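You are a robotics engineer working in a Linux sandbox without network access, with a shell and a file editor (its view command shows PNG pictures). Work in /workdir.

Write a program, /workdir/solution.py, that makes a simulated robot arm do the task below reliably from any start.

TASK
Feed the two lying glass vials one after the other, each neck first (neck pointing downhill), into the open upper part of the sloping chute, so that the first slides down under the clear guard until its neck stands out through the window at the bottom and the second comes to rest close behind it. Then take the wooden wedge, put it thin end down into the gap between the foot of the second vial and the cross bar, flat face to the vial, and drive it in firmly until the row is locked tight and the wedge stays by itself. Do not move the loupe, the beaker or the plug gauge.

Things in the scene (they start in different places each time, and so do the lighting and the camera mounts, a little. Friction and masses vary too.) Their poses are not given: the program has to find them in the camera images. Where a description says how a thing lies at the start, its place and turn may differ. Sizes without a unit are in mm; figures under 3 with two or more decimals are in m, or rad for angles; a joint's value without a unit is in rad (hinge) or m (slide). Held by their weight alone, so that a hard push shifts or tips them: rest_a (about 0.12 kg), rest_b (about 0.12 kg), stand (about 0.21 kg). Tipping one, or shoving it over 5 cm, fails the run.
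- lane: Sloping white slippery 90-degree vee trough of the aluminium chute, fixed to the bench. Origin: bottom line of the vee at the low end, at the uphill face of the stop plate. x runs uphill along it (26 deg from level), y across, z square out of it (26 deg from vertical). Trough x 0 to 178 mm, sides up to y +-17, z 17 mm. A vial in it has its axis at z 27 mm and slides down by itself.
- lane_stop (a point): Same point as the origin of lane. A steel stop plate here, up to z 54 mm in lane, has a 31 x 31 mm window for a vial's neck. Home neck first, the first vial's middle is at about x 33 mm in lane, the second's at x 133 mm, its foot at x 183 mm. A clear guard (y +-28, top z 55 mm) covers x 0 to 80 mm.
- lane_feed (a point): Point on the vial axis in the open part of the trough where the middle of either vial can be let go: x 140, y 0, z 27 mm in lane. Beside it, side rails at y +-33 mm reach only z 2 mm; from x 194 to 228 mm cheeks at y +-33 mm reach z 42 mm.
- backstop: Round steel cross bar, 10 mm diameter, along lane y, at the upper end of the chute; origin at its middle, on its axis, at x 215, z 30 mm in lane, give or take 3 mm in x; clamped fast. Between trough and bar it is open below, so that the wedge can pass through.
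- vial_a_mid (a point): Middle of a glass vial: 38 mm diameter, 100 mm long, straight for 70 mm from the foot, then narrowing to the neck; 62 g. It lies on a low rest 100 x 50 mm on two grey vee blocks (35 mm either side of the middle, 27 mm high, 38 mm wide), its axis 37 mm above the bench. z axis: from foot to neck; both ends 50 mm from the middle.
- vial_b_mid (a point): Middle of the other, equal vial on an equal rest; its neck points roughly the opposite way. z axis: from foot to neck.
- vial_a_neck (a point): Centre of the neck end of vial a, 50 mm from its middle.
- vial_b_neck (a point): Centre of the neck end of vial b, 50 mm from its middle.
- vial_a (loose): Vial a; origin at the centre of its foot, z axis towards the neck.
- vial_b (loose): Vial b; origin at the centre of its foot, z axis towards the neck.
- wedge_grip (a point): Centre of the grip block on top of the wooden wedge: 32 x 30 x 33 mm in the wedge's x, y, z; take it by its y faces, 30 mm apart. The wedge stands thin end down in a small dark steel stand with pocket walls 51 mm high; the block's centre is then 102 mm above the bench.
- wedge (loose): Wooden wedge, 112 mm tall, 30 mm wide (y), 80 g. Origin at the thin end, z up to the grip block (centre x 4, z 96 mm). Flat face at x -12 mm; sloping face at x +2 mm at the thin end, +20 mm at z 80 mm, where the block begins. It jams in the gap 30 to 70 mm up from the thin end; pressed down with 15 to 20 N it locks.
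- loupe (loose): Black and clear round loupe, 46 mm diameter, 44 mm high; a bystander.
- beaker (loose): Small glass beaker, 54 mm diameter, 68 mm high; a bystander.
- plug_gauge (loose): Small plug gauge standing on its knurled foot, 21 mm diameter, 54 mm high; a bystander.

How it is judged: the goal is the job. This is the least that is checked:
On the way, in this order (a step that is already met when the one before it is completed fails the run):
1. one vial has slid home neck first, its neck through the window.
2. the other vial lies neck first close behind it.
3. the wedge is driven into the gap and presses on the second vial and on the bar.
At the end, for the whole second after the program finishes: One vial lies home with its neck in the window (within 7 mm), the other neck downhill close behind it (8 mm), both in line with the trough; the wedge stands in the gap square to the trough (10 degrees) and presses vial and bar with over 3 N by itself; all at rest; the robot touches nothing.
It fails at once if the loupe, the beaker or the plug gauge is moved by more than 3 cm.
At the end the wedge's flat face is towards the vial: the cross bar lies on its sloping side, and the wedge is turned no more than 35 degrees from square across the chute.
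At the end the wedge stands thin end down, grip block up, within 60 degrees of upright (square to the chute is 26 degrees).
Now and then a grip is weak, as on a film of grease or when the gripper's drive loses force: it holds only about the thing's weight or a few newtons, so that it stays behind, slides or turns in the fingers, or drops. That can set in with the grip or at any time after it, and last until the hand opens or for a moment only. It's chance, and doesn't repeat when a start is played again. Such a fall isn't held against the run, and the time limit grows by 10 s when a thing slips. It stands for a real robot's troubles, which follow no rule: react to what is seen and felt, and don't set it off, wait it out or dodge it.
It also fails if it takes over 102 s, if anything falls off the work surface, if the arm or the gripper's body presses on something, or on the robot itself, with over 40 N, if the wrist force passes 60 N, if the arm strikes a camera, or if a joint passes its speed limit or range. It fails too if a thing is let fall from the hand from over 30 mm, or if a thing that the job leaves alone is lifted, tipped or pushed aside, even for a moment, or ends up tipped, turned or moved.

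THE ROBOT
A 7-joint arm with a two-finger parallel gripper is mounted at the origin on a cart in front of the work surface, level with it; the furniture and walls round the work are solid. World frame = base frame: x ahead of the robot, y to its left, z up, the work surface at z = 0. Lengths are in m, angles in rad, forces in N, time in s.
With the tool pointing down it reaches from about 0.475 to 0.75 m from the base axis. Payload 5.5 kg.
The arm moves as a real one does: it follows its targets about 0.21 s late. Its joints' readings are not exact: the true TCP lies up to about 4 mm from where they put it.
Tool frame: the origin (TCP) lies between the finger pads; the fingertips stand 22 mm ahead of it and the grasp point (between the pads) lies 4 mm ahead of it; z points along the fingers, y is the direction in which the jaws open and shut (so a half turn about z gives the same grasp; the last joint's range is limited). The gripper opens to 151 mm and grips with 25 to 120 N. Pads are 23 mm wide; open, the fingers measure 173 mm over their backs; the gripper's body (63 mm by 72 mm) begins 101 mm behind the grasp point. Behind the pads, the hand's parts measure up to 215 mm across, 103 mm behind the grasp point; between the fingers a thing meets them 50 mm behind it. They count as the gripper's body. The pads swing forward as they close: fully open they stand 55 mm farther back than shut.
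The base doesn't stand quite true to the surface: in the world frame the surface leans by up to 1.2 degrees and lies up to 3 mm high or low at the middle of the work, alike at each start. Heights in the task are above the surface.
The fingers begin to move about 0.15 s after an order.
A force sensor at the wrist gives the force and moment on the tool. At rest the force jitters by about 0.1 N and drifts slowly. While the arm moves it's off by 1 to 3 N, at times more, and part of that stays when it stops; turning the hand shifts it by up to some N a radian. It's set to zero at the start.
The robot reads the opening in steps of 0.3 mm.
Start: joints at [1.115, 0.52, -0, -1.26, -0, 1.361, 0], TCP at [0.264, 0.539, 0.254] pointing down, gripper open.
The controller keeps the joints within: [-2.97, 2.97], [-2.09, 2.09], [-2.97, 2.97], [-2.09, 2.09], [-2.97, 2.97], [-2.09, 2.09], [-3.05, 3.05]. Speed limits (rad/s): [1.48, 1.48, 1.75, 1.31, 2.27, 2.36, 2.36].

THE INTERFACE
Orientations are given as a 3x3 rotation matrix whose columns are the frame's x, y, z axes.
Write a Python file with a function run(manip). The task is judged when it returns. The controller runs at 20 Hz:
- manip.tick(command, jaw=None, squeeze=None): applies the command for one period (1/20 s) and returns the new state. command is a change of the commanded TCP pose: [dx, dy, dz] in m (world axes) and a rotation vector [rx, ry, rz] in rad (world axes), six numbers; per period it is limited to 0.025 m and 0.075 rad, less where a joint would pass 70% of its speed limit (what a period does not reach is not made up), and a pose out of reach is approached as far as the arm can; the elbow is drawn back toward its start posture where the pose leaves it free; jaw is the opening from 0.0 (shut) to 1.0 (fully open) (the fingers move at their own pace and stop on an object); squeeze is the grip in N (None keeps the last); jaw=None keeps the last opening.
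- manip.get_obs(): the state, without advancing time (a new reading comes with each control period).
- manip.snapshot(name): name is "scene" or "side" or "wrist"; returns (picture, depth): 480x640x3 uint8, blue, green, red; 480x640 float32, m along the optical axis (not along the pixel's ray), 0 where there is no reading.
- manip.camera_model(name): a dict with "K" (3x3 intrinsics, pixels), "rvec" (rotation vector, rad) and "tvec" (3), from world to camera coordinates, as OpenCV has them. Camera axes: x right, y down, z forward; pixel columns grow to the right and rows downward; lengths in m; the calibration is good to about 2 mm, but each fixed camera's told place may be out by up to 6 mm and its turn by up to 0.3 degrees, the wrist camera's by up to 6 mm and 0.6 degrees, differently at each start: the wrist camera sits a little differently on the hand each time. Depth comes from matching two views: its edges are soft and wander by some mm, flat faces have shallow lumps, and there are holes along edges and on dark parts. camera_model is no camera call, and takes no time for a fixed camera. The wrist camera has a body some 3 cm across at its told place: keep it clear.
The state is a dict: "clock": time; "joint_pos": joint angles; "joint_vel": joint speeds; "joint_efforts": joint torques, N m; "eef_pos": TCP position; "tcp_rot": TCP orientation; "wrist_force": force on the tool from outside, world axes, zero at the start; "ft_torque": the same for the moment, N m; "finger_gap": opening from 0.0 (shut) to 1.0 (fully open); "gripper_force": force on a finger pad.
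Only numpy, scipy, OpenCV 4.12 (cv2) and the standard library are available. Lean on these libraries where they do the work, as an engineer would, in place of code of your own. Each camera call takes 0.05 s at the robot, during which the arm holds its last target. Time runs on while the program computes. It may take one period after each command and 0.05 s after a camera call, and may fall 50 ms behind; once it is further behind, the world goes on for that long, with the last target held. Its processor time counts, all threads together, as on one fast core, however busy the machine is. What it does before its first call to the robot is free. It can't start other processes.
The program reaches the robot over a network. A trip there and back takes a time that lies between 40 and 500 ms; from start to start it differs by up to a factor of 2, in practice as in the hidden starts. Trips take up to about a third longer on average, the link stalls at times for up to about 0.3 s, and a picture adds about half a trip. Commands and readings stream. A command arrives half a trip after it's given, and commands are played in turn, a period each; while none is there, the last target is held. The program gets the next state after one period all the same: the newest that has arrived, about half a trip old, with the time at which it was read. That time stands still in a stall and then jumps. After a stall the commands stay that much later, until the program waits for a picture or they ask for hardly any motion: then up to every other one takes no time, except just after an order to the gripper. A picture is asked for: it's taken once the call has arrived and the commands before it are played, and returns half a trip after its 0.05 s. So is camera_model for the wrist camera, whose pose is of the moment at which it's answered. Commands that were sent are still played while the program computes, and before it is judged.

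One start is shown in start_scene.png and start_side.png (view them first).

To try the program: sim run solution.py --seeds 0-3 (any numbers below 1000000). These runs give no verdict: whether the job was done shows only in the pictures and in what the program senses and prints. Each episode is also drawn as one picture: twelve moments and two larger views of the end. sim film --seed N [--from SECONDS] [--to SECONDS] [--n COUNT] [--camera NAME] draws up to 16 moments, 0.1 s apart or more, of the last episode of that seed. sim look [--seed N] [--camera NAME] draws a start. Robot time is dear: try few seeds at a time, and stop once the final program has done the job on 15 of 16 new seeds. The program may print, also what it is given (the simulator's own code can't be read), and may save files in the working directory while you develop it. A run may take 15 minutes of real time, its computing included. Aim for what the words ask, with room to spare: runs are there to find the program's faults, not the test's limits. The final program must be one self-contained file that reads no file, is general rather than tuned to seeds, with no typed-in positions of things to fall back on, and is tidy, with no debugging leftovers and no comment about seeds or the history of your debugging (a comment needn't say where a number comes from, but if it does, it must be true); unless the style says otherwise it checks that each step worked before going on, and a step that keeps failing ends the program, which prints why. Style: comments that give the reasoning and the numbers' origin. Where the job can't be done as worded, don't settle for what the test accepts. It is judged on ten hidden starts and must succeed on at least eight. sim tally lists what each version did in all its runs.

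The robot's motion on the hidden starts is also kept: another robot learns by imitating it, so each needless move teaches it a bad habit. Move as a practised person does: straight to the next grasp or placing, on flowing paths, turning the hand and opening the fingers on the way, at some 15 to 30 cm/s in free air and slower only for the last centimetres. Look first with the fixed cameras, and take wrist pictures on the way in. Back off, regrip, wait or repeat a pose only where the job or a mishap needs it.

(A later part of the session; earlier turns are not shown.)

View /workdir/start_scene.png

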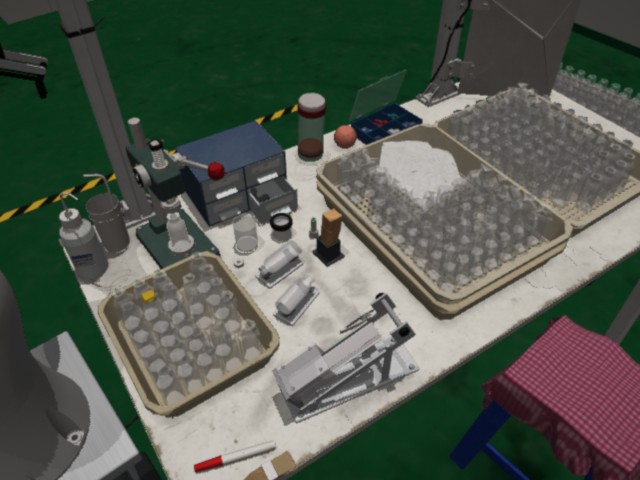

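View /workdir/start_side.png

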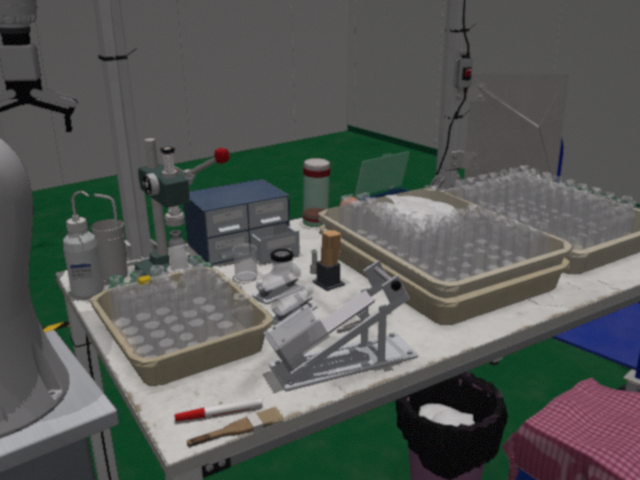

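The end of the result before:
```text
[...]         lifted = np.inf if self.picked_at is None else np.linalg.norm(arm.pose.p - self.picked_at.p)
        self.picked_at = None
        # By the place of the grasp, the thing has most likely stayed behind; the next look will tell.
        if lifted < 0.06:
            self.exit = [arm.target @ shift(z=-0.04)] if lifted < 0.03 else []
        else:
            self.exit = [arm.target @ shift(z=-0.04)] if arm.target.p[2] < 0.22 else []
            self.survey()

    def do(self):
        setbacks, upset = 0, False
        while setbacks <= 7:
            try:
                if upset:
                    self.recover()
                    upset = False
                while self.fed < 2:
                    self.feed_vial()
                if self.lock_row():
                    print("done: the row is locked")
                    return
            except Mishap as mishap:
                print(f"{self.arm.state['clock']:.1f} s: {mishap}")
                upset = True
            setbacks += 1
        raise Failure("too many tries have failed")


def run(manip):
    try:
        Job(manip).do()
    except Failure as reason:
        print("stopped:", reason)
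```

```bash
cd /workdir && wc -l solution.py && sed -n 1,400p solution.py
```

```bash
cd /workdir && sed -n 400,760p solution.py
```

```bash
cd /workdir && sed -n '760,$p' solution.py; cat mkdev.py; sim tally | tail -30
```

```text
1141 solution.py
"""Feed two vials neck first into the sloping chute and lock the row with the wedge.

The scene camera finds the things roughly. One wrist picture on the way in to each grasp and each
placing refines them by fitting their shapes to the depth points; before a placing the same picture
shows how the thing sits in the fingers. The wedge is driven in under force control.
Lengths are in m, angles in rad, forces in N. Sizes are the task's unless marked "measured".
"""
from collections import deque, namedtuple
from itertools import product

import cv2
import numpy as np
from scipy.interpolate import BSpline
from scipy.ndimage import convolve1d
from scipy.optimize import least_squares
from scipy.spatial.transform import Rotation

DT = 0.05
DEG = np.pi / 180
STROKE = 0.151
OPEN = 0.068                # 15 mm of room on each side of a vial
NARROW = 0.044              # the fingers still fit between the cheeks, or beside a fallen thing
SQUEEZE = 45
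SLOPE = 26 * DEG
LANE_HEIGHT = 0.029         # lane origin above the bench (measured)
VIAL_RADIUS = 0.019
AXIS_Z = 0.027              # vial axis in the lane
FOOT_X = 0.183              # foot of the second vial in the lane
BAR_X, BAR_Z, BAR_RADIUS = 0.215, 0.030, 0.005
WEDGE_TAPER = 18 / 80
DRIVE_FORCE = 19            # the arm's lag adds about 2 N, so the wedge gets a little over 20 N


class Mishap(Exception):
    """A step did not work, but a fresh look and another try may mend it."""


class WeakGrip(Mishap):
    """The pads have lost their force."""


class Failure(Exception):
    """The job cannot go on."""


# ---------------------------------------------------------------- geometry

class Pose(namedtuple("Pose", "p R")):
    def __matmul__(self, other):
        return Pose(self.p + self.R @ other.p, self.R @ other.R)

    def inv(self):
        return Pose(-self.p @ self.R, self.R.T)

    def local(self, points):
        return (points - self.p) @ self.R

    def world(self, points):
        return np.asarray(points) @ self.R.T + self.p

    def raised(self, height):
        return Pose(self.p + [0, 0, height], self.R)


def shift(x=0.0, y=0.0, z=0.0):
    return Pose(np.array([x, y, z], float), np.eye(3))


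def turn(axis, angle):
    return Pose(np.zeros(3), Rotation.from_euler(axis, angle).as_matrix())


def heading(vector):
    return np.arctan2(vector[1], vector[0])


def angle_between(a, b):
    return np.arccos(np.clip(a @ b, -1, 1))


DOWN = turn("x", np.pi)     # tool pointing down a frame's z, camera on its +x side


# ---------------------------------------------------------------- shapes, as distance functions

def box(points, low, high):
    excess = np.maximum(low - points, points - high)
    return np.linalg.norm(np.maximum(excess, 0), axis=1) + np.minimum(excess.max(axis=1), 0)


def outline_distance(corners):
    """Signed distance to a plane outline (corners in mm), as a function of two coordinates."""
    start = np.array(corners) / 1000
    edge = np.roll(start, -1, axis=0) - start

    def distance(u, v):
        du, dv = u[:, None] - start[:, 0], v[:, None] - start[:, 1]
        t = np.clip((du * edge[:, 0] + dv * edge[:, 1]) / (edge ** 2).sum(axis=1), 0, 1)
        nearest = np.sqrt(((du - t * edge[:, 0]) ** 2 + (dv - t * edge[:, 1]) ** 2).min(axis=1))
        crossed = ((dv < 0) != (dv < edge[:, 1])) & ((du * edge[:, 1] - dv * edge[:, 0]) * edge[:, 1] < 0)
        return np.where(crossed.sum(axis=1) % 2, -nearest, nearest)
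    return distance


# Shoulder and lip are measured. The outline is closed far beyond the axis, where no point can lie.
VIAL_OUTLINE = outline_distance([(50, -30), (50, 19), (-20, 19), (-26, 17), (-35, 10.5), (-40, 10.5),
                                 (-44, 12.3), (-50, 12), (-50, -30)])
WEDGE_OUTLINE = outline_distance([(-12, 0), (2, 0), (20, 80), (20, 112), (-12, 112)])


def vial_shape(q):
    """Origin at the middle, x from neck to foot: a fed vial has the lane's axes."""
    return VIAL_OUTLINE(q[:, 0], np.hypot(q[:, 1], q[:, 2]))


def wedge_shape(q):
    """The task's wedge frame: a driven wedge has the lane's axes."""
    a, b = WEDGE_OUTLINE(q[:, 0], q[:, 2]), np.abs(q[:, 1]) - 0.015
    return np.hypot(np.maximum(a, 0), np.maximum(b, 0)) + np.minimum(np.maximum(a, b), 0)


def lane_shape(q):
    """Trough, guard, rails, cheeks and bar; plate thicknesses are measured."""
    x, y, z = q[:, 0], np.abs(q[:, 1]), q[:, 2]
    q = np.column_stack([x, y, z])
    up_side = np.clip((y + z) / 2, 0, 0.017)
    trough = np.sqrt((x - np.clip(x, 0, 0.178)) ** 2 + (y - up_side) ** 2 + (z - up_side) ** 2)
    # The bar is drawn out over its +-3 mm of play so that it does not pull the fit along x.
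    bar = np.sqrt(np.maximum(np.abs(x - BAR_X) - 0.003, 0) ** 2 + np.maximum(y - 0.033, 0) ** 2
                  + (z - BAR_Z) ** 2) - BAR_RADIUS
    return np.min([trough, bar,
                   box(q, (-0.003, -0.027, 0.052), (0.080, 0.027, 0.055)),
                   box(q, (-0.003, 0.025, 0.012), (0.080, 0.027, 0.055)),
                   box(q, (0, 0.0315, -0.010), (0.228, 0.0345, 0.002)),
                   box(q, (0.194, 0.0315, -0.010), (0.228, 0.0345, 0.042))], axis=0)


Model = namedtuple("Model", "shape low high")
VIAL = Model(vial_shape, (-0.050, -0.019, -0.019), (0.050, 0.019, 0.019))
WEDGE = Model(wedge_shape, (-0.012, -0.015, 0), (0.020, 0.015, 0.112))
LANE = Model(lane_shape, (-0.003, -0.035, -0.004), (0.228, 0.035, 0.055))
Fit = namedtuple("Fit", "pose count share cost")


def near(model, pose, points, margin):
    q = pose.local(points)
    return ((q > np.subtract(model.low, margin)) & (q < np.add(model.high, margin))).all(axis=1)


def thin(points, count):
    return points[np.linspace(0, len(points) - 1, count).astype(int)] if len(points) > count else points


def fit(model, guess, points, slack, scales=(0.006, 0.0015), outline=None):
    """Fit a shape to depth points, coarse to fine.

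    slack is how far the guess may be out: mm along and degrees about its axes. outline, if given, adds
    further distances for a pose. Returns the pose, the number of points on the shape, their share of
    the points in its bounding box, and the misfit that remains.
    """
    slack = np.array(slack) * ([0.001] * 3 + [DEG] * 3)
    points = points[near(model, guess, points, 0.03)]
    centre = np.add(model.low, model.high) / 2

    def moved(x):
        R = Rotation.from_rotvec(x[3:] * slack[3:]).as_matrix()
        return guess @ Pose(x[:3] * slack[:3] + centre - R @ centre, R)

    def residuals(x, sample, scale):
        pose = moved(x)
        d = np.r_[model.shape(pose.local(sample)), outline(pose) if outline else []] / scale
        return np.r_[d / np.sqrt(1 + d * d), x]         # saturates, so that clutter does not pull

    x = np.zeros(6)
    for scale in scales:
        sample = thin(points[near(model, moved(x), points, 2 * scale)], 500)
        if len(sample) < 20:
            return Fit(guess, 0, 0.0, np.inf)
        result = least_squares(residuals, x, args=(sample, scale), max_nfev=10, ftol=2e-3)
        x = result.x
    pose = moved(x)
    inside = points[near(model, pose, points, 0.003)]
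    count = int((np.abs(model.shape(pose.local(inside))) < 1.5 * scales[-1]).sum())
    return Fit(pose, count, count / max(len(inside), 1), result.cost)


# ---------------------------------------------------------------- pictures

def depth_points(depth, K):
    """Camera-frame points, without those that smear across depth edges."""
    kernel = np.ones((3, 3), np.uint8)
    span = cv2.dilate(depth, kernel) - cv2.erode(np.where(depth > 0, depth, np.float32(9)), kernel)
    # Three pixels on a face seen at 77 degrees span nine pixel widths in depth.
    v, u = np.nonzero((depth > 0) & (depth < 1.6) & (span < 9 * depth / K[0, 0]))
    z = depth[v, u]
    return np.column_stack([(u - K[0, 2]) / K[0, 0] * z, (v - K[1, 2]) / K[1, 1] * z, z]), (v, u)


def camera_pose(model):
    R = Rotation.from_rotvec(np.ravel(model["rvec"])).as_matrix()
    return Pose(np.ravel(model["tvec"]), R).inv()


# World points, which of them are wood-coloured, the same for every pixel, and the camera's pose.
View = namedtuple("View", "points wood wood_mask camera")


def wooden(picture):
    """Orange pixels. The lamp's tint is taken out first, by the bench, which is most of what is bright."""
    sample = picture[::8, ::8].reshape(-1, 3)
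    white = np.median(sample[sample.min(axis=1) >= np.percentile(sample.min(axis=1), 65)], axis=0)
    balanced = cv2.transform(cv2.GaussianBlur(picture, (3, 3), 0.7), np.diag(white.min() / white))
    hue, saturation, value = cv2.split(cv2.cvtColor(balanced, cv2.COLOR_BGR2HSV))
    return (hue > 4) & (hue < 24) & (saturation > 52) & (value > 25)


def in_reach(points):
    radius = np.hypot(points[:, 0], points[:, 1])
    return (radius > 0.25) & (radius < 0.82) & (points[:, 0] > 0.1)


def bench_plane(points):
    """Coefficients of z = a x + b y + c."""
    flat = thin(points[in_reach(points) & (np.abs(points[:, 2]) < 0.02)], 1500)
    rows = np.column_stack([flat[:, :2], np.ones(len(flat))])
    return least_squares(lambda c: rows @ c - flat[:, 2], [0, 0, np.median(flat[:, 2])],
                         jac=lambda c: rows, loss="cauchy", f_scale=0.002).x


def levelled(points, plane):
    return points - np.outer(points[:, :2] @ plane[:2] + plane[2], [0, 0, 1])


def camera_seat_error(points):
    """How far the wrist camera's points are shifted in the tool frame, from the fingers at OPEN.

    The two outer finger links are flat strips in a vee. Measured: their faces lie at x = 20 mm, and
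    their middles at y = +-48.3 mm at z = -75 mm, spreading by 0.46 mm per mm.
    """
    x, y, z = points.T
    links = points[(z > -0.095) & (z < -0.060) & (x > 0.012) & (x < 0.030) & (np.abs(y) < 0.08)]
    if len(links) < 300:
        raise Failure("the wrist camera does not see the fingers")
    face = np.percentile(links[:, 0], 60)
    links = links[np.abs(links[:, 0] - face) < 0.0015]
    middles = []
    for side in (-1, 1):
        strip = links[side * links[:, 1] > 0.025]
        middles.append(np.percentile(side * strip[:, 1] - 0.46 * (strip[:, 2] + 0.075), [3, 97]).mean())
    return np.array([np.median(links[:, 0]) - 0.020, (middles[1] - middles[0]) / 2,
                     (0.0483 - np.mean(middles)) / 0.46])


# ---------------------------------------------------------------- rough search on a height map

class HeightMap:
    CELL = 0.003
    CORNER = np.array([-0.2, -1.1])     # leaves room for any template round a point in reach

    def __init__(self, points):
        points = points[in_reach(points) & (points[:, 2] > -0.01) & (points[:, 2] < 0.18)]
        self.height = np.full((440, 740), -1.0)
        np.maximum.at(self.height, tuple(self.cells(points[:, :2]).T), points[:, 2])

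    def cells(self, xy):
        return np.round((xy - self.CORNER) / self.CELL).astype(int)

    def search(self, template, count):
        """Best separate placings of a template, as level poses on the bench with their scores.

        A template is (top, clear): points on the thing's top, the first of which anchors the search,
        and points round it that nothing may reach up to. Unseen cells count neither way.
        """
        top, clear = template
        anchors = np.argwhere(np.abs(self.height - top[0, 2]) < 0.005)
        anchors = anchors[anchors.sum(axis=1) % 2 == 0]
        if not len(anchors):
            return []
        marks = np.vstack([top, clear])
        on_top = np.arange(len(marks)) < len(top)
        low = np.where(on_top, marks[:, 2] - 0.007, -0.5)
        high = np.where(on_top, marks[:, 2] + 0.007, marks[:, 2])
        yaws = np.arange(-180, 180, 6) * DEG
        stride = [self.height.shape[1], 1]
        scores = []
        for yaw in yaws:
            offsets = np.round(turn("z", yaw).world(marks - top[0])[:, :2] / self.CELL).astype(int)
            seen = self.height.take((anchors @ stride)[:, None] + offsets @ stride)
            scores.append((2 * ((seen > low) & (seen < high)).sum(axis=1) - (seen > -0.5).sum(axis=1)))
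        scores = np.array(scores) / len(marks)
        best, places, found = scores.max(axis=0), anchors * self.CELL + self.CORNER, []
        while len(found) < count and best.max() > 0:
            i = best.argmax()
            pose = shift(*places[i]) @ turn("z", yaws[scores[:, i].argmax()]) @ shift(*-top[0, :2])
            found.append((pose, best[i]))
            best[np.linalg.norm(places - places[i], axis=1) < 0.04] = 0
        return found


def grid(xs, ys, zs):
    """All combinations of the given millimetres, as points."""
    return np.array(list(product(xs, ys, zs)), float) / 1000


VIAL_ON_REST = 0.035        # height of the middle, which dips 2 mm towards the neck's block (measured)
VIAL_TEMPLATE = (np.vstack([grid([0, -20, -10, 10, 20, 30, 40], [0], [54]),
                            grid(range(-20, 41, 10), [-10, 10], [51]), grid([-42], [0], [46])]),
                 np.vstack([grid(range(-40, 41, 20), [-31, 31], [30]), grid([-62, 62], [-10, 0, 10], [30])]))
LANE_ON_BENCH = shift(z=LANE_HEIGHT) @ turn("y", -SLOPE)
LANE_TEMPLATE = (LANE_ON_BENCH.world(np.vstack([grid([40, 8, 24, 56, 72], [0, -20, 20], [55]),
                                                grid(range(100, 171, 14), [-10, 10], [11]),
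                                                grid([215], range(-24, 25, 12), [34])])),
                 LANE_ON_BENCH.world(grid([20, 60, 100, 140], [-48, 48], [0])))
BLOCK_TEMPLATE = (grid([0, -11, 11], [0, -10, 10], [117]),
                  np.vstack([grid([-28, 28], [-14, 0, 14], [80]), grid([-14, 0, 14], [-27, 27], [80])]))
UNDER_BLOCK = shift(-0.004, 0, 0.006)       # the wedge's frame from the spot on the bench below its block
# Corners of the part that shows; its edges are bevelled, so they are drawn in by 1 mm.
WEDGE_ABOVE_POCKET = np.vstack([grid([x], [-14, 14], [z])
                                for x, z in ((-11, 42), (10.5, 42), (19, 80), (19, 111), (-11, 111))])
ROUGH = (0.008, 0.003)      # fitting scales for the fixed camera, whose depth scatters by 1.5 mm (measured)


def find_lane(heights, points):
    for pose, _ in heights.search(LANE_TEMPLATE, 1):
        found = fit(LANE, pose @ LANE_ON_BENCH, points, (8, 8, 4, 0.3, 0.3, 5), ROUGH)
        if found.count > 400 and found.share > 0.6:
            return found.pose
    raise Failure("the chute is not to be seen")


def fit_vial(guess, points, scales=(0.006, 0.0015)):
    """Try the neck at either end; points below the axis belong to the rest or the bench."""
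    points = points[near(VIAL, guess, points, 0.03)]
    points = points[guess.local(points)[:, 2] > -0.006]
    return max((fit(VIAL, guess @ turn("z", flip), points, (15, 10, 8, 0.1, 5, 10), scales)
                for flip in (0, np.pi)), key=lambda found: found.count)


def find_rested_vials(heights, points):
    found = [fit_vial(pose.raised(VIAL_ON_REST), points, ROUGH) for pose, _ in heights.search(VIAL_TEMPLATE, 4)]
    vials = []
    for vial in found:
        if (vial.count > 300 and vial.share > 0.85 and abs(vial.pose.p[2] - VIAL_ON_REST) < 0.006
                and all(np.linalg.norm(vial.pose.p - other.p) > 0.04 for other in vials)):
            vials.append(vial.pose)
    return vials[:2]


def find_stood_wedge(heights, view):
    """The wedge in its stand, or None. From this far its block looks square, so its turn is left for later."""
    for pose, _ in heights.search(BLOCK_TEMPLATE, 3):
        if near(WEDGE, pose @ UNDER_BLOCK, view.points[view.wood], 0.005).sum() > 100:
            return shift(*pose.p) @ turn("z", heading(pose.p)) @ UNDER_BLOCK
    return None


def fit_stood_wedge(rough, view, K):
    """The wedge in its stand, from an oblique wrist picture.

    Only the last 7 mm of taper above the pocket tell the four turns apart, and they may face away from
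    the camera. So the outline in the colour picture, which is sharp, is fitted along with the depth.
    """
    points = view.points[view.wood & near(WEDGE, rough, view.points, 0.025)]
    points = points[rough.local(points)[:, 2] > 0.05]
    if len(points) < 400:
        raise Mishap("the wedge is not where it was seen")
    top = points[points[:, 2] > np.percentile(points[:, 2], 90) - 0.004]
    (x, y), _, degrees = cv2.minAreaRect(top[:, :2].astype(np.float32))
    centre = np.array([x, y, np.median(top[:, 2])])

    seen_at = K @ view.camera.local(centre)
    pixel = tuple(seen_at[:2] / seen_at[2])
    mask = cv2.morphologyEx(view.wood_mask.astype(np.uint8), cv2.MORPH_OPEN, np.ones((3, 3), np.uint8))
    contours, _ = cv2.findContours(mask, cv2.RETR_LIST, cv2.CHAIN_APPROX_NONE)
    contour = max(contours, key=lambda contour: cv2.pointPolygonTest(contour, pixel, True))
    rays = (contour[:, 0] - K[:2, 2]) / K[0, 0]

    def outline(pose):
        corners = view.camera.local(pose.world(WEDGE_ABOVE_POCKET))
        sides = ConvexHull(corners[:, :2] / corners[:, 2:]).equations
        return (rays @ sides[:, :2].T + sides[:, 2]).max(axis=1) * seen_at[2]

    fits = [fit(WEDGE, shift(*centre) @ turn("z", (degrees + 90 * quarter) * DEG) @ turn("y", 2 * DEG)
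                @ shift(-0.004, 0, -0.112), points, (3, 3, 2, 1, 1, 6), (0.002,), outline) for quarter in range(4)]
    # Wrong turns fit worse by 12 or more in a clear picture (measured); a close call goes to the least turning.
    return min(fits, key=lambda found: found.cost - 4 * found.pose.R[:, 0] @ rough.R[:, 0])


def long_axis(points):
    """A pose at the points' centre, with x along their longest extent and y level."""
    centre = points.mean(axis=0)
    x = np.linalg.svd(points - centre, full_matrices=False)[2][0]
    return shift(*centre) @ turn("z", heading(x)) @ turn("y", -np.arcsin(x[2]))


def find_fallen_vial(points):
    """A vial lying anyhow among 3 mm voxels of what has changed on the bench, or None."""
    if len(points) < 150:
        return None
```

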